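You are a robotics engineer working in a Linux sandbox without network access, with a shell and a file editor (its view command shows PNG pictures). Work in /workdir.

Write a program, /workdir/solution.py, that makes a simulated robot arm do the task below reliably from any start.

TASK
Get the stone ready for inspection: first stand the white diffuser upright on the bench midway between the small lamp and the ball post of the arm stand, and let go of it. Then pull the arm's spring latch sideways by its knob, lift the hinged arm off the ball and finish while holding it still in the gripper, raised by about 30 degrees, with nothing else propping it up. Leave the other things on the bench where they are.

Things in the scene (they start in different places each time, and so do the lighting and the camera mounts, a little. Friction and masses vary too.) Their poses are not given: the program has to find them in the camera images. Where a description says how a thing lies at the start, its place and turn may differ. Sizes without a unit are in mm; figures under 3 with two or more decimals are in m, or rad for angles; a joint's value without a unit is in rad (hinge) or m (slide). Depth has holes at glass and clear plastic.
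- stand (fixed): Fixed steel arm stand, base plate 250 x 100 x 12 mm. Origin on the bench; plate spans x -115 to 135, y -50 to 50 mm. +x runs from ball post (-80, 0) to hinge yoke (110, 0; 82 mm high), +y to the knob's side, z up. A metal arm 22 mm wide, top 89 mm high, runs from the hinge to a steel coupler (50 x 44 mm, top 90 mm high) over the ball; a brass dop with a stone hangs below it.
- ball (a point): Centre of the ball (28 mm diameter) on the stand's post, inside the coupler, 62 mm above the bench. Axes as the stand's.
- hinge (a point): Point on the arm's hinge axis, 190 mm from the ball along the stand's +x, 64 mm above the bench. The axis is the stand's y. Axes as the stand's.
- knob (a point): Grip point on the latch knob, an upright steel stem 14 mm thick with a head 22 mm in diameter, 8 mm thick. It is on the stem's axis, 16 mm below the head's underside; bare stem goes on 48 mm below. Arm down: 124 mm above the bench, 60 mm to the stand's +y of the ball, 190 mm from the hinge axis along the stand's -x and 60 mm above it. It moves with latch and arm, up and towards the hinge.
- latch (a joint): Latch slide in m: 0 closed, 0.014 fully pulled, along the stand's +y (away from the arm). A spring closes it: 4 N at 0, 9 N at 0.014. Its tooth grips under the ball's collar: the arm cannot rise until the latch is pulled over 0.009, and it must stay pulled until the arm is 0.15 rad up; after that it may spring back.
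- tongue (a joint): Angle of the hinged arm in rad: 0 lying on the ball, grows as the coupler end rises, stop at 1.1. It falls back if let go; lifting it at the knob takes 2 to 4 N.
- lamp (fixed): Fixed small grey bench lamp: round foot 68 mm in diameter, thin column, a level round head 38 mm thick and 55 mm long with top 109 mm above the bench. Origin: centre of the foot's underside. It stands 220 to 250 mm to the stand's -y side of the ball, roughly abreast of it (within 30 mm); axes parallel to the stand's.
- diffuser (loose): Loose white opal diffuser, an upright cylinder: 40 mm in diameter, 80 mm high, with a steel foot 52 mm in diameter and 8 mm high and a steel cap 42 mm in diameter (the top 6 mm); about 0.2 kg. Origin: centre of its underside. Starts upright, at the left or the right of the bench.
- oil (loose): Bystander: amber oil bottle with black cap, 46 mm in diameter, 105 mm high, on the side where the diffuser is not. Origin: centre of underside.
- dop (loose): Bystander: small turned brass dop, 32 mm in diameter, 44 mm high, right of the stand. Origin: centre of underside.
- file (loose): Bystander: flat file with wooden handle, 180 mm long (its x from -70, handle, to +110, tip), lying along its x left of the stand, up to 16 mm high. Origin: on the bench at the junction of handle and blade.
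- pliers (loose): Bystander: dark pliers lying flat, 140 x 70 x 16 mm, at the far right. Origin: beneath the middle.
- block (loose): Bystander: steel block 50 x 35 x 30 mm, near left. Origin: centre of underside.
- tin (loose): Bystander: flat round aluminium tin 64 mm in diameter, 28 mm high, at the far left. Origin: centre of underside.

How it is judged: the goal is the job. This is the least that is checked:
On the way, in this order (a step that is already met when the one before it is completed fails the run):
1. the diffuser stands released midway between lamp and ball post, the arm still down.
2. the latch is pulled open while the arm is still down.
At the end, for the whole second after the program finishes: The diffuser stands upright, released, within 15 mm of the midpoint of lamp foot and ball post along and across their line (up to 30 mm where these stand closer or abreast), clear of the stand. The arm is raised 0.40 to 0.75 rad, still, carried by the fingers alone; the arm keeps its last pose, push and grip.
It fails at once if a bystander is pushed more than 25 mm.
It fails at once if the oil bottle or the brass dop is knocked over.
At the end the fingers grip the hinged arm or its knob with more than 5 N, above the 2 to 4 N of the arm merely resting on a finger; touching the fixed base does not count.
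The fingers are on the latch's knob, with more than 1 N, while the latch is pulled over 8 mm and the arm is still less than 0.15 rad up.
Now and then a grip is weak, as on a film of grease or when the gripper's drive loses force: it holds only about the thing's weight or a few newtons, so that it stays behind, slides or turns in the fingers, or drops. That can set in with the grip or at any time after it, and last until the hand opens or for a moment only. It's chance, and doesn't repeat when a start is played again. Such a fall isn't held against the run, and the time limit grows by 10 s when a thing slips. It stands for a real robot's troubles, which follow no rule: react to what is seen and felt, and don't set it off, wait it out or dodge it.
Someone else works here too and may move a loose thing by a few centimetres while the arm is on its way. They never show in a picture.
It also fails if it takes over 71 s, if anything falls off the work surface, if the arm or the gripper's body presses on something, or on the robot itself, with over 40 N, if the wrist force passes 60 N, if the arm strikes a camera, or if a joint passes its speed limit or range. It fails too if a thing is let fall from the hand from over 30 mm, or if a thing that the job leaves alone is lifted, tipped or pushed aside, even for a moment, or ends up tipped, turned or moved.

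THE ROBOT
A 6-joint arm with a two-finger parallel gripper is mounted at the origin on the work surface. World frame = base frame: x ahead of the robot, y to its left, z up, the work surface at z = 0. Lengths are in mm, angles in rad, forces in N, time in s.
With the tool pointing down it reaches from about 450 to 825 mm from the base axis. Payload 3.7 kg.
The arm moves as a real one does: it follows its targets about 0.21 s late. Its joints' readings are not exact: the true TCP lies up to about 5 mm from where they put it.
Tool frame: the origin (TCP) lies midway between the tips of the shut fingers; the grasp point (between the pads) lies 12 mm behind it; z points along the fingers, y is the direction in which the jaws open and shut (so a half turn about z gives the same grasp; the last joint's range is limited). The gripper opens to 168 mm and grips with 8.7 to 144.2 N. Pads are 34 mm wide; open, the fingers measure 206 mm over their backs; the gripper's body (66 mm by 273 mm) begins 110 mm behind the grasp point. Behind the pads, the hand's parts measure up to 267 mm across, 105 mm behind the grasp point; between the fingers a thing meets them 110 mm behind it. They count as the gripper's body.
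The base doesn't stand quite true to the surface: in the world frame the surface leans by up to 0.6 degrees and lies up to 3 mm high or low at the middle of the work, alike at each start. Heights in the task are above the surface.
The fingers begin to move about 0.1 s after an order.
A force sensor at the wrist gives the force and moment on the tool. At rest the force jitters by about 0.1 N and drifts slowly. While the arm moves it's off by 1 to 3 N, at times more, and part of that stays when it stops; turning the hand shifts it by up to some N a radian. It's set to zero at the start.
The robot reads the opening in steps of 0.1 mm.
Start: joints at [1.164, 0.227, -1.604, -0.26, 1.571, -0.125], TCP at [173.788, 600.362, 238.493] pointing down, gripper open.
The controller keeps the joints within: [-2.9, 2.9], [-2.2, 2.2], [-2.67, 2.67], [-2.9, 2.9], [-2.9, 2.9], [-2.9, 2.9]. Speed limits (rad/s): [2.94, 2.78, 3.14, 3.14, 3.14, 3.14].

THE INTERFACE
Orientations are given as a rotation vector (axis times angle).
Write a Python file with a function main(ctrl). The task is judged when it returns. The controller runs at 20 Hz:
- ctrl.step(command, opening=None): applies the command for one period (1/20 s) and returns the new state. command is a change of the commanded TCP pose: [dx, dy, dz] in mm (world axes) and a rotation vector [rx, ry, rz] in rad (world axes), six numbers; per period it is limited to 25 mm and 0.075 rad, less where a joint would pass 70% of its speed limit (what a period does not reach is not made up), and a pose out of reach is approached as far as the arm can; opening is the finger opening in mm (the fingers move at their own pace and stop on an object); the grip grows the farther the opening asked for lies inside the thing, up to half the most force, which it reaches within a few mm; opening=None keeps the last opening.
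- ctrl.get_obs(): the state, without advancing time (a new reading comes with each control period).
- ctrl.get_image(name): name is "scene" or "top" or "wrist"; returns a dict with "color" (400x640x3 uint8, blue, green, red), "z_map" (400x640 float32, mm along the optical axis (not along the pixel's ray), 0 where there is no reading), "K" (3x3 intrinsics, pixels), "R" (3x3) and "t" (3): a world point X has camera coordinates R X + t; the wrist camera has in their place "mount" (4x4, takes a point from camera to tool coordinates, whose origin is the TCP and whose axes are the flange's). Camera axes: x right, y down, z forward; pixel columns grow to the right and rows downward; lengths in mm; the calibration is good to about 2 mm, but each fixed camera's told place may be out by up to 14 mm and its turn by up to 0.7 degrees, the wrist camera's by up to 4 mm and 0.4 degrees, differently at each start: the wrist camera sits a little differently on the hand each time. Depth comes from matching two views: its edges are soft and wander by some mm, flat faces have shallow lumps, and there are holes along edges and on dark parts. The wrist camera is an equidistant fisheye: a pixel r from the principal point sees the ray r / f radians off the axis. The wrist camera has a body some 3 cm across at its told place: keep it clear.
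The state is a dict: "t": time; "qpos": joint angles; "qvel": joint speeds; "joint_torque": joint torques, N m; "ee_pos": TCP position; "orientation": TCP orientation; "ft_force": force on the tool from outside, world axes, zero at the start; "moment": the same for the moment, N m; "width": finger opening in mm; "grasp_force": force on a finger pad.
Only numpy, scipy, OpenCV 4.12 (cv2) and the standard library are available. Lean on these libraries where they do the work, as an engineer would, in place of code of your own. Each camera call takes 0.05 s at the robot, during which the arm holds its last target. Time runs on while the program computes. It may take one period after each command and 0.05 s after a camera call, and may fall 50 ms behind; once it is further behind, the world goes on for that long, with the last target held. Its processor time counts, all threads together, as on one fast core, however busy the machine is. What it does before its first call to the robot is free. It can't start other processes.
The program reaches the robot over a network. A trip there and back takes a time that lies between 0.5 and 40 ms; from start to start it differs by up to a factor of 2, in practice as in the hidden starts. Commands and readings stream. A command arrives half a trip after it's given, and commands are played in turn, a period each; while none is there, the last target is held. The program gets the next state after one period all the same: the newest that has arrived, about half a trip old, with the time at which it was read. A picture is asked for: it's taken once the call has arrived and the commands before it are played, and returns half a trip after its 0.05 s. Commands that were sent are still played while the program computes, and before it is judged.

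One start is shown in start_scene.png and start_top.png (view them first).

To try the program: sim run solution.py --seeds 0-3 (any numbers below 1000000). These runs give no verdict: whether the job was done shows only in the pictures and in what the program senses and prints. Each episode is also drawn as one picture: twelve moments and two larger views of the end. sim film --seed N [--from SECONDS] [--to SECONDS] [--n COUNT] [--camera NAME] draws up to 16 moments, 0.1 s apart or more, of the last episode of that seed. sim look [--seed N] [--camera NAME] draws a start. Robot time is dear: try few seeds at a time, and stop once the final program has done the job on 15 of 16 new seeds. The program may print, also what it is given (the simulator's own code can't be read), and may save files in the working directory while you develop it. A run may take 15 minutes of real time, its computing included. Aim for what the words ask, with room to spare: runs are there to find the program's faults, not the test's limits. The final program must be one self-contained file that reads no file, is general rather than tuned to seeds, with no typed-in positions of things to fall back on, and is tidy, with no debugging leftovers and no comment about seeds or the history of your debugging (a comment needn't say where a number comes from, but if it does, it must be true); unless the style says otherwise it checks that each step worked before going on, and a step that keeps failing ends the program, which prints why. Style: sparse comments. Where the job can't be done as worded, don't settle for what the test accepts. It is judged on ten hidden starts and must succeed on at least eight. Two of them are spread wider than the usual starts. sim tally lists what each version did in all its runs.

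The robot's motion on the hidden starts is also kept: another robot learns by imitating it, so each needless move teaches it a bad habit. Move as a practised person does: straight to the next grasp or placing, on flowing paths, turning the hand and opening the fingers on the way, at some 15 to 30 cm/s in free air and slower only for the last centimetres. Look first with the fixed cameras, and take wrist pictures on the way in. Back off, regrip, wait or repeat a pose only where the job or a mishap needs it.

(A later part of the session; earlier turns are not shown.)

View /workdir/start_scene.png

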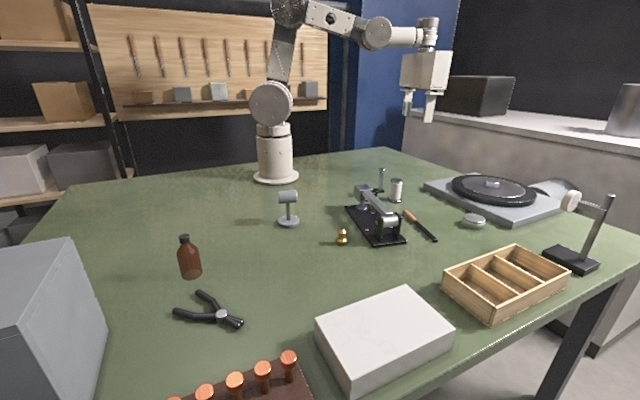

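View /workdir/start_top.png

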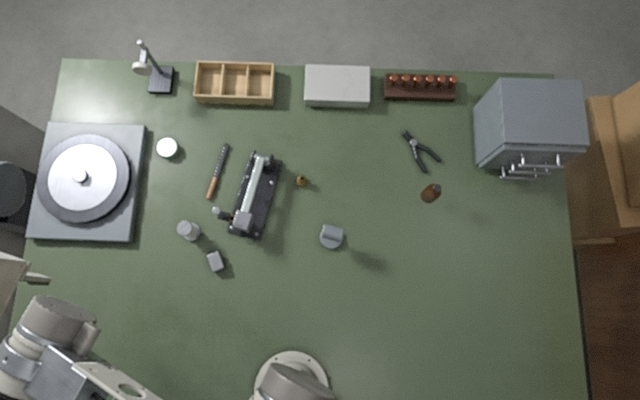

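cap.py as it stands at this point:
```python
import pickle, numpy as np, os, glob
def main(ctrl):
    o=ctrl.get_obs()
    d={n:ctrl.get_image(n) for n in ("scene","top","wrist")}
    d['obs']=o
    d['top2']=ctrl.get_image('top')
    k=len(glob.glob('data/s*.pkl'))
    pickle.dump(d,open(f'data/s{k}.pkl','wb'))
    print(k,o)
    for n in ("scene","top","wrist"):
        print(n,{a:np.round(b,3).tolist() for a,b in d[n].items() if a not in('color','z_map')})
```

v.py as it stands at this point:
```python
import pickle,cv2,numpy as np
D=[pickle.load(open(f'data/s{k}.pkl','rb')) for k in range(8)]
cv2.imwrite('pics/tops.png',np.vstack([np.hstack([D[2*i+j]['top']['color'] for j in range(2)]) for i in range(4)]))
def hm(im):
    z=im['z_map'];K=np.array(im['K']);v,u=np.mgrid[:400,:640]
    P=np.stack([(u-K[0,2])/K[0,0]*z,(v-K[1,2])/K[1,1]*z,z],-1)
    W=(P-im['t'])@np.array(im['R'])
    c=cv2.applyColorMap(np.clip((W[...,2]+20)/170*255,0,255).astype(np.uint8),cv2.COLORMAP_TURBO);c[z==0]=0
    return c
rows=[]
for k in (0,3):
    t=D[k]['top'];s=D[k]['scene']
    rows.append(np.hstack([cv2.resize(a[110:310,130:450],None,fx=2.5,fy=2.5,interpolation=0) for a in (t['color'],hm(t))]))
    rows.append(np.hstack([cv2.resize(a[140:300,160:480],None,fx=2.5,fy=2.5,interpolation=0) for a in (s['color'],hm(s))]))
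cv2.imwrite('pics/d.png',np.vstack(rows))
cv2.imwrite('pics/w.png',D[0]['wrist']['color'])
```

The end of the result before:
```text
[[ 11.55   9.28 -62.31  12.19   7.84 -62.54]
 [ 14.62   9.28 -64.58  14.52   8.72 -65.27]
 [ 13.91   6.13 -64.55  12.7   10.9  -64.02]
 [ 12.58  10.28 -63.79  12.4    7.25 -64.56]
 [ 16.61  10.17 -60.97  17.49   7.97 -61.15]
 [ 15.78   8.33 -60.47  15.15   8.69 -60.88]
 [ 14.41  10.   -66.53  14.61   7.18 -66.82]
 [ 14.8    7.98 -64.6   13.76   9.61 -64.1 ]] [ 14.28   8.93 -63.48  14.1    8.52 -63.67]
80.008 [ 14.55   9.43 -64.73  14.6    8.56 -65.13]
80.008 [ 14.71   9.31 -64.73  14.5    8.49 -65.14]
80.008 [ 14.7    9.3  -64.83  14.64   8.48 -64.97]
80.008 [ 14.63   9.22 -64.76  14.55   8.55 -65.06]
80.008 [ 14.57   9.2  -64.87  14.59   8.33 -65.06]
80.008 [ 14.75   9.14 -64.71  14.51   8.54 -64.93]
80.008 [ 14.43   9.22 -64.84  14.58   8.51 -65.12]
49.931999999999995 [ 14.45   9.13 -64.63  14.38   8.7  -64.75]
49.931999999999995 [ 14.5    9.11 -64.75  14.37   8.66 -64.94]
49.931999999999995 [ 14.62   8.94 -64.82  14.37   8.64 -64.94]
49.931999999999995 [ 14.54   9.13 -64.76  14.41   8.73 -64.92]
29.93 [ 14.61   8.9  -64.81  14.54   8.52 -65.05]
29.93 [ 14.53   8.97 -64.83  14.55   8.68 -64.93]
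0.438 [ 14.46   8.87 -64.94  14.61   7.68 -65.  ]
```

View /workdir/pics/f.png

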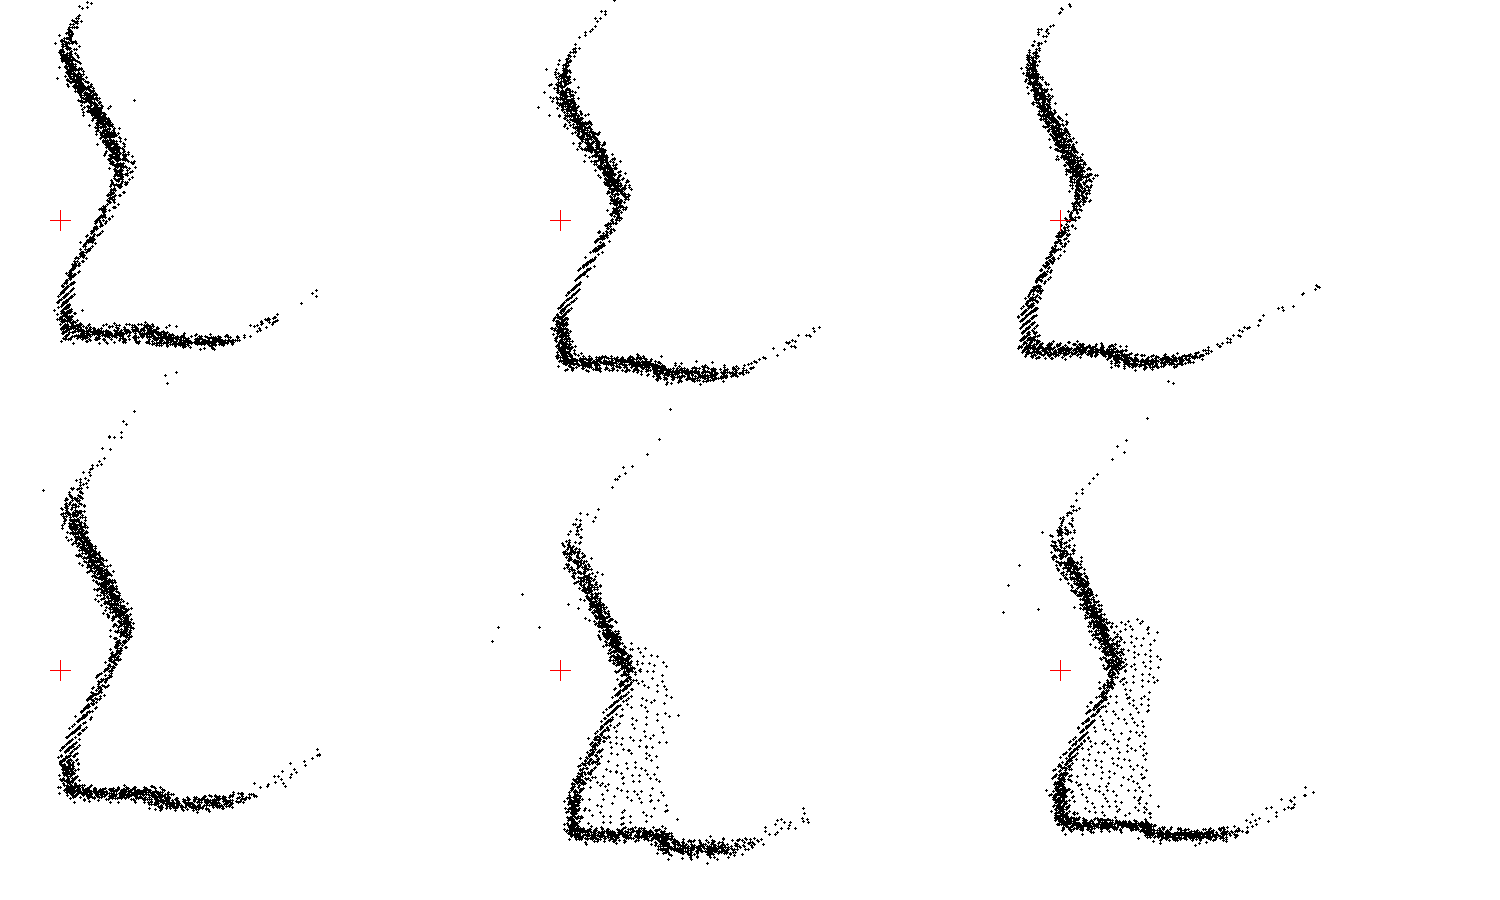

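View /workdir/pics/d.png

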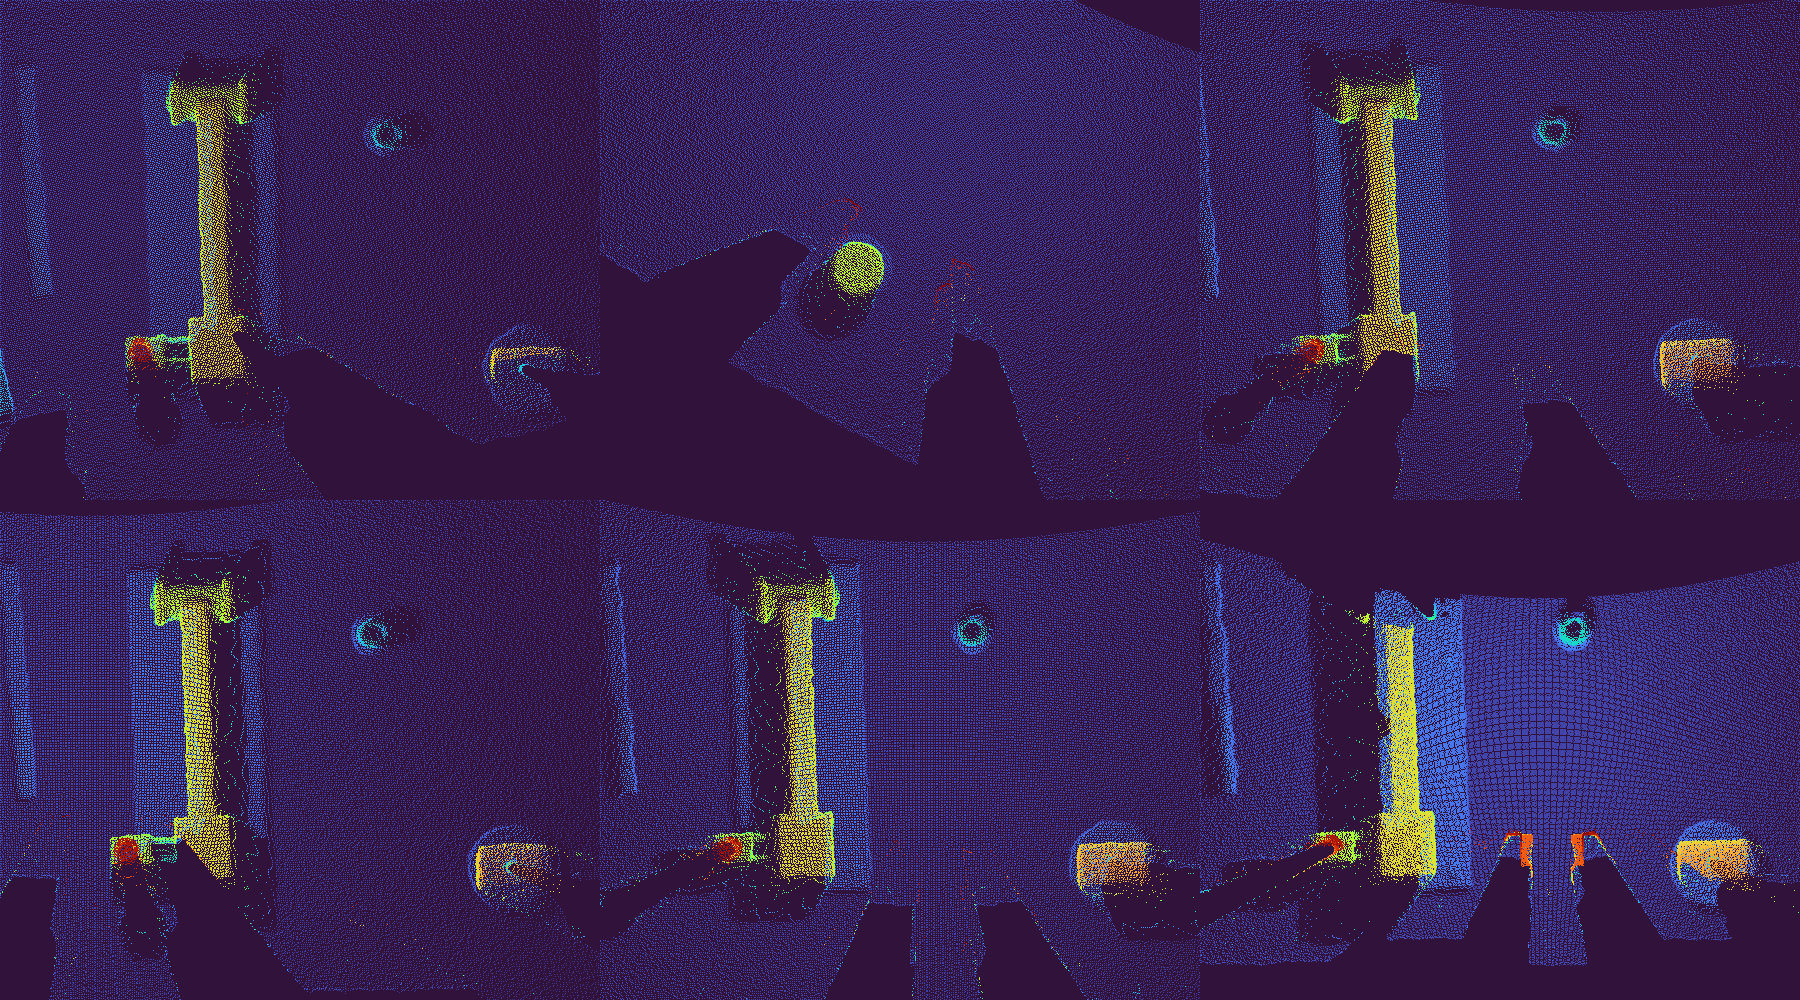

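```bash
cd /workdir; cat > perc.py <<'E'
import cv2
import numpy as np
from scipy.spatial.transform import Rotation

UP = np.array([0.0, 0.0, 1.0])
DIFFUSER_HEIGHT, CAP_RADIUS, FOOT_RADIUS = 80.0, 21.0, 26.0
HINGE = np.array([190.0, 0.0, 64.0])
KNOB_Y, KNOB_TOP, HEAD_RADIUS = 60.0, 148.0, 11.0
ARM_TOP, LAMP_TOP = 89.0, 109.0
LAMP_Y = -235.0
PAD_HALF_WIDTH, PAD_LENGTH = 17.0, 63.5

def norm(v):
    return np.linalg.norm(v, axis=-1)

def camera_points(image, fisheye=False):
    z, K = image["z_map"], np.asarray(image["K"], np.float32)
    v, u = np.nonzero(z)
    z = z[v, u]
    a = (u.astype(np.float32) - K[0, 2]) / K[0, 0]
    b = (v.astype(np.float32) - K[1, 2]) / K[1, 1]
    scale = z
    if fisheye:
        r = np.maximum(np.hypot(a, b), 1e-6)
        scale = z * np.tan(r) / r
    return np.column_stack([a * scale, b * scale, z])

def tool_points(image):
    mount = np.asarray(image["mount"], np.float32)
    return camera_points(image, True) @ mount[:3, :3].T + mount[:3, 3]

def mount_offset(points, width):
    x, y, z = points.T
    rows = []
    for side in (1, -1):
        out = side * y - width / 2
        front = (z > -55) & (z < -10) & (out > 4) & (out < 12) & (x > 5) & (x < 30)
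        inner = (z > -95) & (z < -72) & (out > 2) & (out < 16) & (x > -8) & (x < 10)
        back = (z > -72) & (z < -55) & (out > 2) & (out < 6) & (x > 8) & (x < 14)
        rows.append([np.median(x[front]), np.median(y[inner]), np.median(z[back])])
    return np.array([PAD_HALF_WIDTH, 0, -PAD_LENGTH]) - np.mean(rows, axis=0)

class View:
    def __init__(self, points):
        x, y, z = points.T
        points = points[(x > 150) & (x < 1000) & (abs(y) < 800) & (z > -40) & (z < 330)]
        sample = points[::23].astype(float)
        A = np.column_stack([sample[:, :2], np.ones(len(sample))])
        self.plane = np.array([0, 0, np.median(sample[sample[:, 2] < 30, 2])])
        for tolerance in (12, 6, 3, 3):
            on = abs(sample[:, 2] - A @ self.plane) < tolerance
            self.plane = np.linalg.lstsq(A[on], sample[on, 2], rcond=None)[0]
        height = points[:, 2] - self.bench(points)
        self.points = np.column_stack([points[:, :2], height])[height > 9]

    def bench(self, p):
        return p[..., :2] @ self.plane[:2] + self.plane[2]

    def band(self, low, high, near=None, within=None):
        p = self.points[(self.points[:, 2] > low) & (self.points[:, 2] < high)]
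        return p if near is None else p[norm(p[:, :2] - near[:2]) < within]

def blobs(points, cell=4.0, least=12):
    if len(points) < least:
        return []
    ij = ((points[:, :2] - points[:, :2].min(axis=0)) / cell).astype(int)
    grid = np.zeros(ij.max(axis=0) + 1, np.uint8)
    grid[ij[:, 0], ij[:, 1]] = 1
    labels = cv2.connectedComponents(grid)[1][ij[:, 0], ij[:, 1]]
    counts = np.bincount(labels)
    return [points[labels == k] for k in np.argsort(-counts) if counts[k] >= least]

def disc(points, radius):
    top = np.median(points[:, 2])
    face = points[abs(points[:, 2] - top) < 3, :2]
    face = face[norm(face - face.mean(axis=0)) < radius + 8]
    if len(face) < 8: return None
    centre, seen = cv2.minEnclosingCircle(face.astype(np.float32))
    return np.array([*centre, top]), seen, face.mean(0), len(face)
E
cat > v6.py <<'E'
import pickle,time
from perc import *
np.set_printoptions(precision=1,suppress=True,linewidth=200)
log,ims,top=pickle.load(open('data/probe.pkl','rb'))
off=mount_offset(tool_points(ims[0][3]),80);print(off)
for tag,a,b,im,n in ims:
    t0=time.process_time()
    T=tool_points(im)+off.astype(np.float32)
    T=T[~((T[:,2]<-100)|((T[:,2]<4)&(abs(T[:,0])<30)&(abs(T[:,1])>b['width']/2-3)))]
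    V=View(T@Rotation.from_rotvec(b['orientation']).as_matrix().T.astype(np.float32)+b['ee_pos'].astype(np.float32))
    print(tag,b['ee_pos'],'v',(b['ee_pos']-a['ee_pos'])/(b['t']-a['t']),round(b['t']-a['t'],3),V.plane[:2]*1000,round(V.bench(np.array([420,0.])),1),round(time.process_time()-t0,3))
    for B in blobs(V.band(141,156,np.array([440,190]),50))[:1]: print('    knob',disc(B,11))
    for B in blobs(V.band(74,86,np.array([413,-460]),70))[:1]: print('    dif',disc(B,21))
    for B in blobs(V.band(100,116,np.array([417,-133]),70))[:1]: print('    lamp',np.hstack(cv2.minAreaRect(B[:,:2].astype(np.float32))),B.mean(0))
    for B in blobs(V.band(85,95,np.array([530,120]),60))[:1]: 
        l=cv2.fitLine(B[:,:2].astype(np.float32),cv2.DIST_L2,0,.01,.01).ravel();print('    arm',np.degrees(np.arctan(l[1]/l[0])),l[3]+(440-l[2])*l[1]/l[0],np.median(B[:,2]))
E
python3 v6.py
```

```text
[ 2.4 -0.4  1.4]
st [450.  300.3 230.5] v [ 0.4 -0.5 -0.1] 0.075 [2.9 8.5] -1.7 0.104
    arm 2.3250003 117.40646 88.99175398091366
mv [450.4 256.3 230.8] v [  -0.3 -131.6   -0.4] 0.067 [2.8 8.1] -1.3 0.074
    arm 2.044683 110.822624 89.06924778249777
mv [450.6 164.6 230.7] v [   1.7 -218.2    2.1] 0.067 [4.2 7.9] -0.8 0.064
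    knob (array([425. , 163.8, 148. ]), 9.656905174255371, array([425.3, 163.9]), 243)
    lamp [ 420.8 -130.    10.1   56.6    5.2] [ 421.3 -126.2  104. ]
    arm 1.9240485 105.64339 89.05994205082732
mv [451.   38.  231.1] v [   1.1 -263.7    1.3] 0.075 [5.  6.9] -0.2 0.077
    knob (array([426.1, 160.4, 148. ]), 9.943778991699219, array([426.8, 160.2]), 224)
    dif (array([ 406.6, -460.8,   79.7]), 21.348087310791016, array([ 409.2, -456.5]), 157)
    lamp [ 413.  -136.6   63.4   31.5   88.4] [ 415.6 -135.6  106.5]
    arm 1.7078687 101.489944 89.20066472852055
mv [449.6 -91.9 230.3] v [  -0.7 -256.    -0.4] 0.067 [5.3 5.8] 0.4 0.077
    knob (array([428.1, 161.2, 147.8]), 11.256942749023438, array([429.1, 158.9]), 135)
    dif (array([ 407. , -459.6,   79.9]), 21.480573654174805, array([ 408.3, -457.6]), 290)
    lamp [ 415.2 -135.4   32.7   55.     3.1] [ 416.1 -134.5  106.6]
    arm 1.575402 100.40943 88.96389335880275
st [ 450.1 -299.7  230.6] v [-0.2 -0.5 -0.2] 0.067 [5.7 4.3] 1.1 0.077
    knob (array([429.1, 172.4, 147.5]), 10.136133193969727, array([429.1, 170.4]), 56)
    dif (array([ 400.1, -426.2,   80. ]), 22.229873657226562, array([ 406. , -430.5]), 335)
    lamp [ 417.3 -123.5   31.8   59.4    1.6] [ 418.5 -127.4  106.4]
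    arm 2.2754197 110.614914 88.68920152262329
st [ 413.1 -459.8  150.6] v [-0.5 -0.4 -0.3] 0.075 [7.4 3.5] 1.7 0.065
    dif (array([ 401. , -428.6,   80.1]), 20.630756378173828, array([ 401.9, -429.1]), 1139)
mv [ 426.3 -173.3  178.2] v [ 11.2 251.5  23.5] 0.067 [7.  5.5] 2.0 0.078
    dif (array([ 403.1, -415.2,   80. ]), 21.661956787109375, array([ 403.5, -412.8]), 611)
    lamp [ 427.8 -110.1   18.8   60.7   19.1] [424.3 -98.8 105.6]
    arm 2.908502 122.94393 88.73929133955431
mv [435.2  67.4 199.8] v [  6.7 203.6  17.7] 0.075 [5.4 7.8] 0.6 0.079
    knob (array([424.3, 184.6, 148.1]), 10.456192970275879, array([425.4, 183.7]), 258)
    dif (array([ 401. , -414. ,   79.5]), 20.92772102355957, array([ 402.1, -410.7]), 217)
    lamp [ 415.9 -113.2   32.3   60.3    2.2] [ 417.6 -109.2  106.4]
    arm 2.5470061 125.6521 89.10035850907579
st [440.1 190.1 210.5] v [-0.2  0.4 -0.1] 0.067 [4.5 8.6] -1.2 0.066
    knob (array([424.2, 173.6, 148.2]), 10.261951446533203, array([424.9, 173.8]), 297)
    dif (array([ 395.7, -423.9,   79.6]), 22.11724853515625, array([ 396.1, -419.9]), 130)
    lamp [ 412.7 -124.3   30.8   58.5    1.9] [ 413.9 -118.5  106. ]
    arm 2.505958 115.6258 89.1513346678606
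st [440.1 190.2 170.6] v [-0.2 -0.  -0.4] 0.067 [4.4 8.6] -1.1 0.064
    knob (array([424. , 172.1, 148.1]), 11.815167427062988, array([425.4, 173.9]), 396)
    lamp [ 413.  -126.5   30.9   63.1    1.3] [ 414.2 -118.4  106.2]
    arm 2.2223964 115.95067 89.09276136343749
st [420.1  10.3 170.5] v [ 0.  -0.8  0.1] 0.075 [5.6 7. ] -0.1 0.078
    knob (array([425.8, 172.6, 148. ]), 11.293922424316406, array([426.5, 171.3]), 303)
    dif (array([ 397.3, -426.6,   79.8]), 22.10310935974121, array([ 397.6, -423.3]), 262)
    lamp [ 414.1 -124.4   32.    57.     2.5] [ 415.8 -121.1  106.4]
    arm 2.112116 112.824394 89.03154808329411
st [420.1   0.2  60.6] v [-0.3 -0.3 -0.6] 0.067 [5.4 6.8] -0.0 0.076
    arm 2.2973864 111.20662 89.08246174329176
st [600.  100.3 260.9] v [0.3 0.1 0.7] 0.067 [5.1 3.1] -0.1 0.064
    knob (array([423.8, 174. , 147.7]), 10.609378814697266, array([427. , 174.7]), 78)
    dif (array([ 394.5, -424.5,   79.3]), 20.71066665649414, array([ 396.8, -421.2]), 98)
    lamp [ 411.2 -122.7   31.4   59.6    3.4] [ 417.3 -119.1  105.1]
    arm 2.413015 115.50361 89.05254985303239
```

```bash
cd /workdir; cat > solution.py <<'E'
"""Stand the diffuser between lamp and ball post, then unlatch and raise the hinged arm."""
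from dataclasses import dataclass

import cv2
import numpy as np
from scipy.spatial.transform import Rotation, Slerp

DT = 0.05
UP = np.array([0.0, 0.0, 1.0])

# Things, in mm. Stand coordinates have their origin on the bench under the ball.
DIFFUSER_HEIGHT, CAP_RADIUS, FOOT_RADIUS = 80.0, 21.0, 26.0
HINGE = np.array([190.0, 0.0, 64.0])
KNOB_Y, KNOB_TOP, HEAD_RADIUS = 60.0, 148.0, 11.0
ARM_TOP, LAMP_TOP, LAMP_Y = 89.0, 109.0, -235.0

# Hand and arm.
PAD_HALF_WIDTH, PAD_LENGTH = 17.0, 63.5
EXPOSURE_AGE = 0.05
SHOULDER_Z, UPPER_ARM, FOREARM, SIDE_OFFSET, WRIST_LINK, TOOL_LENGTH = 309.6, 334.6, 325.7, 78.0, 230.2, 313.4

# Plan.
SPEED, ACCELERATION, TURN_SPEED = 280.0, 700.0, 0.9
DIFFUSER_OPENING, KNOB_OPENING = 90.0, 70.0
DIFFUSER_DEPTH, KNOB_DEPTH = 45.0, 36.0
LATCH_PULL, LIFT_ANGLE = 12.0, np.radians(30)
ATTEMPTS = 4


class Mishap(Exception):
    """A step went wrong and may be tried again."""


class Failure(Exception):
    """The job can't go on."""


def norm(v):
    return np.linalg.norm(v, axis=-1)


def smoothstep(u):
    u = np.clip(u, 0, 1)
    return u * u * (3 - 2 * u)


def hand_rotation(yaw, lean=0.0):
    """Fingers down and jaws across `yaw`, the wrist leaning towards `yaw` by `lean`."""
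    return Rotation.from_euler("ZYX", [yaw, lean, np.pi])


def azimuth(p):
    return np.arctan2(p[1], p[0])


# ---------------------------------------------------------------- perception

def camera_points(image, fisheye=False):
    """Points of a depth picture in camera coordinates, one per column."""
    z, K = image["z_map"], np.asarray(image["K"], np.float32)
    a = ((np.arange(z.shape[1], dtype=np.float32) - K[0, 2]) / K[0, 0])[None, :]
    b = ((np.arange(z.shape[0], dtype=np.float32) - K[1, 2]) / K[1, 1])[:, None]
    scale = z
    if fisheye:
        r = np.sqrt(a * a + b * b + np.float32(1e-12))
        scale = z * np.tan(r) / r
    seen = z > 0
    return np.stack([(a * scale)[seen], (b * scale)[seen], z[seen]])


def transform(points, R, t):
    return np.einsum("ij,jn->in", np.float32(R), points) + np.float32(t)[:, None]


def tool_points(image):
    mount = np.asarray(image["mount"])
    return transform(camera_points(image, fisheye=True), mount[:3, :3], mount[:3, 3])


def mount_error(points, width):
    """How far the wrist camera sees the fingers from where they are."""
    x, y, z = points[:, (points[2] > -100) & (points[2] < 0)]
    faces = []
    for side in (1, -1):
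        out = side * y - width / 2
        front = (z > -55) & (z < -10) & (out > 4) & (out < 12) & (x > 5) & (x < 30)
        inner = (z > -95) & (z < -72) & (out > 2) & (out < 16) & (x > -8) & (x < 10)
        back = (z > -72) & (z < -55) & (out > 2) & (out < 6) & (x > 8) & (x < 14)
        if min(front.sum(), inner.sum(), back.sum()) < 5:
            return np.zeros(3)
        faces.append([np.median(x[front]), np.median(y[inner]), np.median(z[back])])
    return np.mean(faces, axis=0) - [PAD_HALF_WIDTH, 0, -PAD_LENGTH]


class View:
    """What stands on the bench in one picture, as points (x, y, height above the bench)."""

    def __init__(self, points, cap_depth=None):
        x, y, z = points
        points = points[:, (x > 150) & (x < 1000) & (abs(y) < 800) & (z > -40) & (z < 330)]
        sample = points[:, ::37].T.astype(float)
        A = np.column_stack([sample[:, :2], np.ones(len(sample))])
        self.plane = np.array([0, 0, np.median(sample[sample[:, 2] < 30, 2])])
        for tolerance in (12, 6, 3, 3):
            on = abs(sample[:, 2] - A @ self.plane) < tolerance
            self.plane = np.linalg.lstsq(A[on], sample[on, 2], rcond=None)[0]
        points[2] -= self.bench(points)
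        self.points = points[:, points[2] > 9].T
        self.cap_depth = cap_depth

    def bench(self, p):
        return p[0] * self.plane[0] + p[1] * self.plane[1] + self.plane[2]

    def on_bench(self, p):
        return np.array([p[0], p[1], self.bench(p)])

    def band(self, low, high, near=None, within=None):
        p = self.points[(self.points[:, 2] > low) & (self.points[:, 2] < high)]
        return p if near is None else p[norm(p[:, :2] - near[:2]) < within]


def blobs(points, least=12, cell=4.0):
    """Groups of points that hang together seen from above, largest first."""
    if len(points) < least:
        return []
    i, j = ((points[:, :2] - points[:, :2].min(axis=0)) / cell).astype(int).T
    grid = np.zeros((i.max() + 1, j.max() + 1), np.uint8)
    grid[i, j] = 1
    labels = cv2.connectedComponents(grid)[1][i, j]
    counts = np.bincount(labels)
    return [points[labels == k] for k in np.argsort(-counts) if counts[k] >= least]


def disc_centre(points, radius):
    """Centre of a level disc of known radius, or None if the points don't make one."""
    face = points[abs(points[:, 2] - np.median(points[:, 2])) < 3.5, :2]
    inside = norm(face - face.mean(axis=0)) < radius + 7
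    if inside.sum() < 8 or inside.mean() < 0.8:
        return None
    centre, seen = cv2.minEnclosingCircle(np.ascontiguousarray(face[inside], np.float32))
    return np.array(centre) if 0.65 * radius < seen < radius + 6 else None


@dataclass
class Stand:
    origin: np.ndarray
    yaw: float

    @property
    def axes(self):
        return Rotation.from_euler("z", self.yaw).as_matrix()

    def world(self, p):
        return self.origin + self.axes @ p

    def local(self, view, points):
        return (points - [*self.origin[:2], 0]) @ self.axes

    def on_arm(self, p, angle):
        """Where a point of the lowered arm is once the arm is raised by `angle`."""
        return self.world(HINGE + Rotation.from_euler("y", angle).apply(p - HINGE))


def find_diffuser(view, near=None, within=None):
    """Centre of the upright diffuser's underside."""
    for blob in blobs(view.band(DIFFUSER_HEIGHT - 6, DIFFUSER_HEIGHT + 6, near, within), 25):
        centre = disc_centre(blob, CAP_RADIUS)
        if centre is None or abs(np.median(blob[:, 2]) - DIFFUSER_HEIGHT) > 4:
            continue
        around = view.band(40, 120, centre, 45)
        foreign = (norm(around[:, :2] - centre) > 32) | (around[:, 2] > DIFFUSER_HEIGHT + 10)
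        if foreign.sum() < 0.5 * len(blob):
            return view.on_bench(centre)
    return None


def find_stand(view, guess=None):
    """The stand with its arm down, from the knob's head and the top of the arm."""
    near = None if guess is None else guess.world([0, KNOB_Y, 0])
    for blob in blobs(view.band(KNOB_TOP - 7, KNOB_TOP + 8, near, 50)):
        knob = disc_centre(blob, HEAD_RADIUS)
        if knob is None:
            continue
        top = view.band(ARM_TOP - 5, ARM_TOP + 6, knob, 175)[:, :2] - knob
        top = top[norm(top) > 75]
        # Seen from the knob, each point of the arm's centre line gives the stand's heading.
        headings = np.arctan2(top[:, 1], top[:, 0]) + np.arcsin(KNOB_Y / norm(top))
        if guess is not None:
            top, headings = (a[np.cos(headings - guess.yaw) > 0.95] for a in (top, headings))
        if len(top) < 60:
            continue
        yaw = np.median(headings)
        arm = top[abs(top @ [-np.sin(yaw), np.cos(yaw)] + KNOB_Y) < 20]
        along = arm @ [np.cos(yaw), np.sin(yaw)]
        if len(arm) < 60 or np.ptp(along) < 70:
            continue
        arm = arm[(along > 52) & (along < 150)]
        line = cv2.fitLine(np.float32(arm), cv2.DIST_L2, 0, 0.01, 0.01).ravel()
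        print("   yaw", np.degrees(yaw), np.degrees(np.arctan(line[1] / line[0])))
        yaw += np.arctan(np.tan(np.arctan2(line[1], line[0]) - yaw))
        return Stand(view.on_bench(knob + KNOB_Y * np.array([np.sin(yaw), -np.cos(yaw)])), yaw)
    return None


def find_lamp(view, stand):
    """Centre of the lamp's foot, which lies under the middle of its head."""
    for blob in blobs(view.band(LAMP_TOP - 9, LAMP_TOP + 7, stand.world([0, LAMP_Y, 0]), 90), 40):
        low, high = np.percentile(stand.local(view, blob)[:, :2], [1, 99], axis=0)
        if high[0] - low[0] > 22 and 45 < high[1] - low[1] < 70:
            return stand.world([*(low + high) / 2, 0])
    return None


def arm_angle(view, stand):
    """The hinged arm's angle, from the top of its bar."""
    p = stand.local(view, view.points) - HINGE
    reach = np.hypot(p[:, 0], p[:, 2])
    bar = (abs(p[:, 1]) < 7) & (reach > 60) & (reach < 150) & (p[:, 0] < 0) & (p[:, 2] > 15)
    if bar.sum() < 50:
        return None
    return np.median(np.arctan2(p[bar, 2], -p[bar, 0]) - np.arcsin((ARM_TOP - HINGE[2]) / reach[bar]))


# -------------------------------------------------------------------- motion

def arch(start, goal, height, rise, drop):
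    """Path up, across at `height` and down, straight for the first `rise` and the last `drop` mm."""
    a, b = np.array([*start[:2], height]), np.array([*goal[:2], height])
    span = norm(b - a)
    across = (b - a) / max(span, 1e-6)
    u = np.linspace(0, 1, 25)[:, None]

    def corner(p, q, r):
        return (1 - u) ** 2 * p + 2 * u * (1 - u) * q + u ** 2 * r

    lead = min(90.0, span / 2) * across
    return np.vstack([start, corner(np.minimum(start + rise * UP, a), a, a + lead),
                      corner(b - lead, b, np.minimum(goal + drop * UP, b)), goal])


class Robot:
    def __init__(self, ctrl):
        self.ctrl = ctrl
        self.obs = ctrl.get_obs()
        self.pos = np.array(self.obs["ee_pos"])
        self.rot = Rotation.from_rotvec(self.obs["orientation"])
        self.camera_error = mount_error(tool_points(ctrl.get_image("wrist")), self.obs["width"])

    @property
    def force(self):
        return np.asarray(self.obs["ft_force"])

    def step(self, pos=None, rot=None, opening=None):
        pos = self.pos if pos is None else pos
        rot = self.rot if rot is None else rot
        self.obs = self.ctrl.step(np.r_[pos - self.pos, (rot * self.rot.inv()).as_rotvec()], opening)
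        self.pos, self.rot = pos, rot

    def wait(self, seconds, opening=None, until=lambda: False):
        for _ in range(round(seconds / DT)):
            self.step(opening=opening)
            if until():
                return True
        return False

    def stop(self):
        """Give up the distance by which the arm trails its target."""
        self.step(np.array(self.obs["ee_pos"]))

    def survey(self, camera):
        image = self.ctrl.get_image(camera)
        R = np.asarray(image["R"])
        return View(transform(camera_points(image), R.T, -R.T @ image["t"]))

    def look(self):
        before = self.obs
        image = self.ctrl.get_image("wrist")
        after = self.obs = self.ctrl.get_obs()
        u = np.clip(1 - EXPOSURE_AGE / max(after["t"] - before["t"], 1e-3), 0, 1)
        pos = (1 - u) * np.asarray(before["ee_pos"]) + u * np.asarray(after["ee_pos"])
        rot = Slerp([0, 1], Rotation.from_rotvec([before["orientation"], after["orientation"]]))(u)

        points = tool_points(image) - np.float32(self.camera_error)[:, None]
        x, y, z = points
        between = z[(abs(x) < 12) & (abs(y) < 8) & (z > -75) & (z < 5)]
        hand = (z < -100) | ((z < 4) & (abs(x) < 30) & (abs(y) > after["width"] / 2 - 3))
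        return View(transform(points[:, ~hand], rot.as_matrix(), pos),
                    -np.median(between) if len(between) > 200 else None)

    def follow(self, path, rot, opening=None, turn=(0.0, 0.8), looks=(), watch=lambda left: False,
               creep=0.0):
        """Run along a path while turning to `rot` over the share `turn` of its length.

        `looks` pairs a distance left with a function that gets a wrist view there and may return
        a better end point. `watch` ends the move by returning True. The last `creep` mm are slow.
        """
        distance = np.r_[0, np.cumsum(norm(np.diff(path, axis=0)))]
        length = max(distance[-1], 1e-3)
        turning = Slerp([0, 1], Rotation.concatenate([self.rot, rot]))
        angle = (rot * self.rot.inv()).magnitude()
        cruise = min(SPEED, TURN_SPEED * length * (turn[1] - turn[0]) / max(1.5 * angle, 1e-6))
        looks = sorted(looks, key=lambda look: -look[0])
        done = speed = 0.0
        wanted, shift, drift = np.zeros(3), np.zeros(3), np.zeros(3)
        while done < length or norm(wanted - shift) > 0.3:
            left = length - done
            if looks and left <= looks[0][0]:
                end = looks.pop(0)[1](self.look())
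                if end is not None:
                    wanted = end - path[-1]
            drift += 0.6 * (8 * (wanted - shift) - drift)
            shift = shift + drift * DT
            limit = min(cruise, 14 + 4.5 * max(left - creep, 0))
            if left < 130:
                limit /= 1 + (norm((wanted - shift)[:2]) / 12) ** 2
            speed = min(limit, speed + ACCELERATION * DT)
            done = min(length, done + speed * DT)
            point = np.array([np.interp(done, distance, column) for column in path.T])
            self.step(point + shift, turning(smoothstep((done / length - turn[0]) / (turn[1] - turn[0]))), opening)
            if watch(length - done):
                return True
            if norm(self.force) > 25:
                self.stop()
                raise Mishap("the hand ran into something")
        return False

    def holds(self, narrowest, widest):
        return narrowest < self.obs["width"] < widest and self.obs["grasp_force"] > 2


# ----------------------------------------------------------------------- job

class Job:
    def __init__(self, ctrl):
        self.robot = Robot(ctrl)
        self.map = self.robot.survey("top")
        self.stand = find_stand(self.map)
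        self.lamp = find_lamp(self.map, self.stand)
        self.diffuser = find_diffuser(self.map)
        print(self.stand, self.lamp, self.diffuser, self.robot.camera_error)

    @property
    def spot(self):
        return (self.stand.origin + self.lamp) / 2

    def height_along(self, a, b, margin):
        p = self.map.band(9, 175)
        p = p[norm(p[:, :2] - a[:2]) > 40]
        d = (b - a)[:2]
        u = np.clip((p[:, :2] - a[:2]) @ d / max(d @ d, 1), 0, 1)
        heights = np.sort(p[norm(p[:, :2] - a[:2] - u[:, None] * d) < margin, 2])
        return heights[-8] if len(heights) >= 8 else 0.0

    def update_fixtures(self, view):
        stand = find_stand(view, self.stand)
        self.stand = stand or self.stand
        lamp = find_lamp(view, self.stand)
        if lamp is not None:
            self.lamp = lamp
        print("  fixtures", stand, lamp, view.cap_depth)
        return stand is not None and lamp is not None

    def pick(self):
        robot = self.robot
        grip = (DIFFUSER_HEIGHT - DIFFUSER_DEPTH) * UP

        def refine(view):
            found = find_diffuser(view, self.diffuser, 100)
            print("  diffuser", found)
            if found is not None:
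                self.diffuser = found
            return self.diffuser + grip

        self.diffuser[2] = 0
        goal = self.diffuser + grip
        robot.follow(arch(robot.pos, goal, max(robot.pos[2], 185), 0, 70), hand_rotation(azimuth(goal)),
                     DIFFUSER_OPENING, looks=[(170, refine), (70, refine)])
        robot.wait(1.5, 20, lambda: robot.obs["grasp_force"] > 30)
        print("grip", robot.obs["width"], robot.obs["grasp_force"])

    def place(self):
        robot = self.robot
        hang = DIFFUSER_HEIGHT - DIFFUSER_DEPTH

        def check(view):
            print("  cap depth", view.cap_depth)

        def refine(view):
            self.update_fixtures(view)
            return view.on_bench(self.spot) + (DIFFUSER_HEIGHT - view.cap_depth - 4) * UP

        recent = []

        def watch(left):
            recent.append(robot.force[2])
            if not robot.holds(25, 46):
                raise Failure("lost")
            return left < 60 and recent[-1] - np.median(recent[-8:]) > 4

        goal = np.array([*self.spot[:2], hang - 4])
        height = max(self.height_along(robot.pos, goal, 65) + 30, 120) + hang
        path = arch(robot.pos, goal, height, 50, 60)
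        length = norm(np.diff(path, axis=0)).sum()
        touched = robot.follow(path, hand_rotation(self.stand.yaw), turn=(0.1, 0.8),
                               looks=[(length - 90, check), (105, refine)], watch=watch, creep=5)
        print("touched", touched, robot.pos, robot.obs["ee_pos"], robot.force)
        if touched:
            robot.stop()
        robot.wait(1.0, KNOB_OPENING, lambda: robot.obs["width"] > 46)

    def raise_arm(self):
        robot = self.robot
        grip = np.array([0, KNOB_Y + 1, KNOB_TOP - KNOB_DEPTH])

        def check(view):
            self.update_fixtures(view)
            print("  placed", find_diffuser(view, self.spot, 80), self.spot)
            return self.stand.world(grip)

        def refine(view):
            self.update_fixtures(view)
            print("  angle", arm_angle(view, self.stand))
            return self.stand.world(grip)

        goal = self.stand.world(grip)
        path = arch(robot.pos, goal, goal[2] + KNOB_DEPTH + 35, 60, 25)
        length = norm(np.diff(path, axis=0)).sum()
        robot.follow(path, hand_rotation(self.stand.yaw), KNOB_OPENING, looks=[(length - 115, check), (38, refine)])
        robot.wait(1.5, 0, lambda: robot.obs["grasp_force"] > 30)
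        print("grip", robot.obs["t"], robot.obs["width"], robot.obs["grasp_force"], robot.force)
        for u in np.linspace(0, 1, 15)[1:]:
            robot.step(self.stand.world(grip + [0, (LATCH_PULL - 1) * smoothstep(u), 0]))
        robot.wait(0.15)
        grip[1] += LATCH_PULL - 1
        for u in np.linspace(0, 1, 41)[1:]:
            angle = LIFT_ANGLE * smoothstep(u)
            robot.step(self.stand.on_arm(grip, angle), hand_rotation(self.stand.yaw, angle))
            if norm(robot.force) > 30:
                raise Failure("force")
        robot.wait(0.4)
        print("angle", arm_angle(robot.look(), self.stand), robot.obs["width"], robot.force)


def main(ctrl):
    try:
        job = Job(ctrl)
        job.pick()
        job.place()
        job.raise_arm()
    except (Failure, Mishap) as failure:
        print("Stopped:", failure)
E
cat > mkdev.py <<'E'
import sys
src=open('solution.py').read()
extra=open(sys.argv[1]).read() if len(sys.argv)>1 else ''
open('dev.py','w').write(src+'''
import pickle,time,os
np.set_printoptions(precision=1,suppress=True)
_main=main
class Log:
    def __init__(s,c): s.c=c;s.log=[];s.ims=[];s.op=None
    def get_obs(s): return s.c.get_obs()
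    def hook(s,cmd,op): return cmd,op
    def step(s,cmd,opening=None):
        if opening is not None: s.op=opening
        cmd,op=s.hook(cmd,s.op)
        o=s.c.step(cmd,op);s.log.append((np.array(cmd),op,o));return o
    def get_image(s,n):
        a=s.c.get_obs();im=s.c.get_image(n);s.ims.append((n,a,s.c.get_obs(),im));return im
'''+extra+'''
def main(ctrl):
    l=Log(ctrl)
    try: _main(l)
    finally:
        n='data/r%d.pkl'%(time.time_ns()//1000%10**9);print(n);pickle.dump((l.log,l.ims),open(n,'wb'))
''')
E
cat > t1.py <<'E'
import pickle,time
from solution import *
np.set_printoptions(precision=1,suppress=True,linewidth=200)
for k in range(8):
    d=pickle.load(open(f'data/s{k}.pkl','rb'))
    for cam in('top','top2','scene'):
        t0=time.process_time()
        im=d[cam];R=np.asarray(im['R']);V=View(transform(camera_points(im),R.T,-R.T@im['t']))
        s=find_stand(V);print(k,cam,s,s and find_lamp(V,s),find_diffuser(V),round(time.process_time()-t0,3))
E
python3 t1.py
```

```text
0 top None None [457.1 266.8   8.9] 0.053
0 top2 None None [457.1 267.9   8.7] 0.011
   yaw -17.76148727215355 -13.89432
0 scene Stand(origin=array([478.3,  70.3,  -4.6]), yaw=np.float64(-0.2425016313791275)) None None 0.013
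1 top None None [ 408.5 -454.6    7.4] 0.011
1 top2 None None [ 411.  -455.8    7.7] 0.011
1 scene None None [ 411.9 -447.4   -9.8] 0.011
2 top None None [598.3 376.   -2.9] 0.009
2 top2 None None [595.8 377.6  -3. ] 0.008
2 scene None None [612.5 350.7  -5.4] 0.008
   yaw -17.1193167712287 -18.20916
3 top Stand(origin=array([518.5, 152. ,   6. ]), yaw=np.float64(-0.3178098499774933)) [469.2 -63.9   6. ] [ 499.2 -351.     4.1] 0.012
3 top2 None None [ 498.5 -351.8    4. ] 0.01
   yaw -16.919862366868347 -16.691862
3 scene Stand(origin=array([511.6, 143.3,  15.7]), yaw=np.float64(-0.29132795333862305)) None [ 492.6 -358.    10.8] 0.012
   yaw -8.479622720557872 -9.816926
4 top Stand(origin=array([478.4, -15.9,  -6.2]), yaw=np.float64(-0.17133767902851105)) None [ 560.3 -376.3   -6.8] 0.01
   yaw -9.463866393082862 -8.256084
4 top2 Stand(origin=array([480.7, -15.3,  -6.2]), yaw=np.float64(-0.14409588277339935)) [ 421.8 -245.2   -6.2] [ 561.1 -375.6   -6.9] 0.009
4 scene None None [ 574.9 -382.9    3.2] 0.008
5 top None None [452.7 295.9 -12.1] 0.012
   yaw -15.738080021898734 -15.734846
5 top2 Stand(origin=array([519.5,  81.6, -12.7]), yaw=np.float64(-0.27462488412857056)) [ 460.7 -149.2  -12.7] [451.4 296.9 -12. ] 0.013
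   yaw -15.397023310256216 -14.35692
5 scene Stand(origin=array([520.9,  76.5,   8.7]), yaw=np.float64(-0.25057554244995117)) [ 471.7 -156.5    8.7] [459.5 289.3   9.3] 0.015
6 top None None [ 354.5 -313.2    2.6] 0.011
6 top2 None None [ 357.  -312.1    2.3] 0.009
6 scene None None [ 366.9 -309.2   -0.8] 0.009
   yaw -10.494676731732698 -8.125473
7 top Stand(origin=array([490.1,  27.6,  -1.6]), yaw=np.float64(-0.14181627333164215)) [ 439.8 -189.2   -1.6] [ 546.2 -280.3   -1.2] 0.013
7 top2 None None [ 549.  -278.6   -1.2] 0.01
   yaw -11.113117254208339 -8.43792
7 scene Stand(origin=array([489.8,  30.4,   3.4]), yaw=np.float64(-0.14726947247982025)) [ 443.  -186.3    3.4] [ 546.8 -275.2    1.7] 0.012
```

```bash
cd /workdir; python3 - <<'E'
s=open('solution.py').read()
a=s.index('def find_stand(');b=s.index('def arm_angle')
s=s[:a]+'''def heading(points):
    line = cv2.fitLine(np.float32(points[:, :2]), cv2.DIST_L2, 0, 0.01, 0.01).ravel()
    return np.arctan2(line[1], line[0])


def find_stand(view):
    """Rough pose of the stand: a long bar at the arm's height with the knob beside one end."""
    for blob in blobs(view.band(ARM_TOP - 12, ARM_TOP + 8), 150, cell=6):
        for yaw in heading(blob) + np.array([0, np.pi]):
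            stand = Stand(np.median(blob, axis=0), yaw)
            length = np.ptp(stand.local(blob)[:, 0])
            p = stand.local(view.band(KNOB_TOP - 25, KNOB_TOP + 10))
            knob = p[(p[:, 0] > -150) & (p[:, 0] < -30) & (abs(p[:, 1] - KNOB_Y) < 30)]
            if 150 < length < 280 and len(knob) >= 8:
                stand.origin = view.on_bench(stand.world([np.median(knob[:, 0]), 0, 0]))
                return align_with_bar(view, stand)
    return None


def align_with_bar(view, stand):
    top = view.band(ARM_TOP - 5, ARM_TOP + 6)
    x, y, _ = stand.local(top).T
    bar = top[(x > 38) & (x < 158) & (abs(y) < 32)]
    if len(bar) < 60 or np.ptp(stand.local(bar)[:, 0]) < 80:
        return stand
    return Stand(stand.origin, stand.yaw + np.arctan(np.tan(heading(bar) - stand.yaw)))


def refine_stand(view, stand):
    """Exact pose of the stand with its arm down, from a close view of the knob's head."""
    for blob in blobs(view.band(KNOB_TOP - 7, KNOB_TOP + 8, stand.world([0, KNOB_Y, 0]), 55), 40):
        knob = disc_centre(blob, HEAD_RADIUS)
        if knob is not None:
            for _ in range(2):
                stand = Stand(view.on_bench(knob - KNOB_Y * stand.axes[:2, 1]), stand.yaw)
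                stand = align_with_bar(view, stand)
            return stand
    return None


def find_lamp(view, stand):
    """Centre of the lamp's foot, which lies under the middle of its head."""
    for blob in blobs(view.band(LAMP_TOP - 11, LAMP_TOP + 7, stand.world([0, LAMP_Y, 0]), 100), 40):
        low, high = np.percentile(stand.local(blob)[:, :2], [1, 99], axis=0)
        if high[0] - low[0] > 22 and 40 < high[1] - low[1] < 70:
            return view.on_bench(stand.world([*(low + high) / 2, 0]))
    return None


'''+s[b:]
s=s.replace("def local(self, view, points)","def local(self, points)").replace("stand.local(view, view.points)","stand.local(view.points)").replace("stand = find_stand(view, self.stand)","stand = refine_stand(view, self.stand)")
open('solution.py','w').write(s)
E
python3 t1.py; python3 mkdev.py
```

```text
0 top Stand(origin=array([487.1,  68.9,   8.3]), yaw=np.float64(-0.263611763715744)) [ 437.4 -153.1    7. ] [457.1 266.8   8.9] 0.06
0 top2 Stand(origin=array([487.5,  67.5,   8.1]), yaw=np.float64(-0.27040886878967285)) [ 438.1 -154.4    6.7] [457.1 267.9   8.7] 0.032
0 scene Stand(origin=array([ 835. , -526.5,  -10.7]), yaw=np.float64(3.139335057819732)) None None 0.04
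1 top Stand(origin=array([423.5, 104. ,   4.2]), yaw=np.float64(0.06399834156036377)) [ 411.6 -132.     5.6] [ 408.5 -454.6    7.4] 0.013
1 top2 Stand(origin=array([423.7, 104.3,   4.3]), yaw=np.float64(0.05849650129675865)) [ 412.9 -133.4    5.7] [ 411.  -455.8    7.7] 0.012
1 scene Stand(origin=array([ 840.8, -530.2,   -6.7]), yaw=np.float64(3.145193164591216)) None [ 411.9 -447.4   -9.8] 0.011
2 top Stand(origin=array([508.2,  49.6,  -7.1]), yaw=np.float64(0.2965434789657593)) [ 562.5 -183.2  -10. ] [598.3 376.   -2.9] 0.01
2 top2 Stand(origin=array([508.5,  49.7,  -7.1]), yaw=np.float64(0.2988424301147461)) [ 562.8 -183.7   -9.9] [595.8 377.6  -3. ] 0.009
2 scene Stand(origin=array([522.1,  25.6,  -8.3]), yaw=np.float64(0.2568361759185791)) [ 582.2 -206.8   -9.7] [612.5 350.7  -5.4] 0.01
3 top Stand(origin=array([519.4, 152.7,   6. ]), yaw=np.float64(-0.31354472041130066)) [470.1 -63.7   5.2] [ 499.2 -351.     4.1] 0.012
3 top2 Stand(origin=array([519.8, 150. ,   6. ]), yaw=np.float64(-0.2959725856781006)) [469.8 -63.3   5.2] [ 498.5 -351.8    4. ] 0.011
3 scene Stand(origin=array([513.4, 146. ,  15.7]), yaw=np.float64(-0.29884251952171326)) None [ 492.6 -358.    10.8] 0.012
4 top Stand(origin=array([480.8, -18.6,  -6.2]), yaw=np.float64(-0.16165390610694885)) [ 423.1 -246.8   -6.8] [ 560.3 -376.3   -6.8] 0.01
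4 top2 Stand(origin=array([479.8, -18.7,  -6.2]), yaw=np.float64(-0.13603807985782623)) [ 422.  -245.3   -6.9] [ 561.1 -375.6   -6.9] 0.009
4 scene Stand(origin=array([490.8, -27.3,   2. ]), yaw=np.float64(-0.12890088558197021)) None [ 574.9 -382.9    3.2] 0.011
5 top Stand(origin=array([518.4,  78.2, -12.8]), yaw=np.float64(-0.2519860863685608)) [ 461.6 -149.6  -13.4] [452.7 295.9 -12.1] 0.01
5 top2 Stand(origin=array([519.1,  78.6, -12.7]), yaw=np.float64(-0.2669135332107544)) [ 461.3 -149.2  -13.3] [451.4 296.9 -12. ] 0.009
5 scene Stand(origin=array([525.5,  77.3,   8.7]), yaw=np.float64(-0.2555868625640869)) [ 472.2 -156.9    8.3] [459.5 289.3   9.3] 0.012
6 top Stand(origin=array([437.6, -12.8,   0.9]), yaw=np.float64(-0.10022254288196564)) [ 450.7 -243.5    2.6] [ 354.5 -313.2    2.6] 0.009
6 top2 Stand(origin=array([440.1, -14.4,   0.7]), yaw=np.float64(-0.058705344796180725)) [ 451.7 -243.3    2.3] [ 357.  -312.1    2.3] 0.009
6 scene Stand(origin=array([448.4, -17.6,   0.7]), yaw=np.float64(-0.10418558865785599)) None [ 366.9 -309.2   -0.8] 0.01
7 top Stand(origin=array([486.3,  23.4,  -1.7]), yaw=np.float64(-0.1420062929391861)) [ 439.3 -189.3   -2.4] [ 546.2 -280.3   -1.2] 0.01
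7 top2 Stand(origin=array([487.3,  25.3,  -1.7]), yaw=np.float64(-0.16014081239700317)) [ 439.6 -189.2   -2.4] [ 549.  -278.6   -1.2] 0.011
7 scene Stand(origin=array([494.4,  28.5,   3.4]), yaw=np.float64(-0.1634913831949234)) None [ 546.8 -275.2    1.7] 0.011
```

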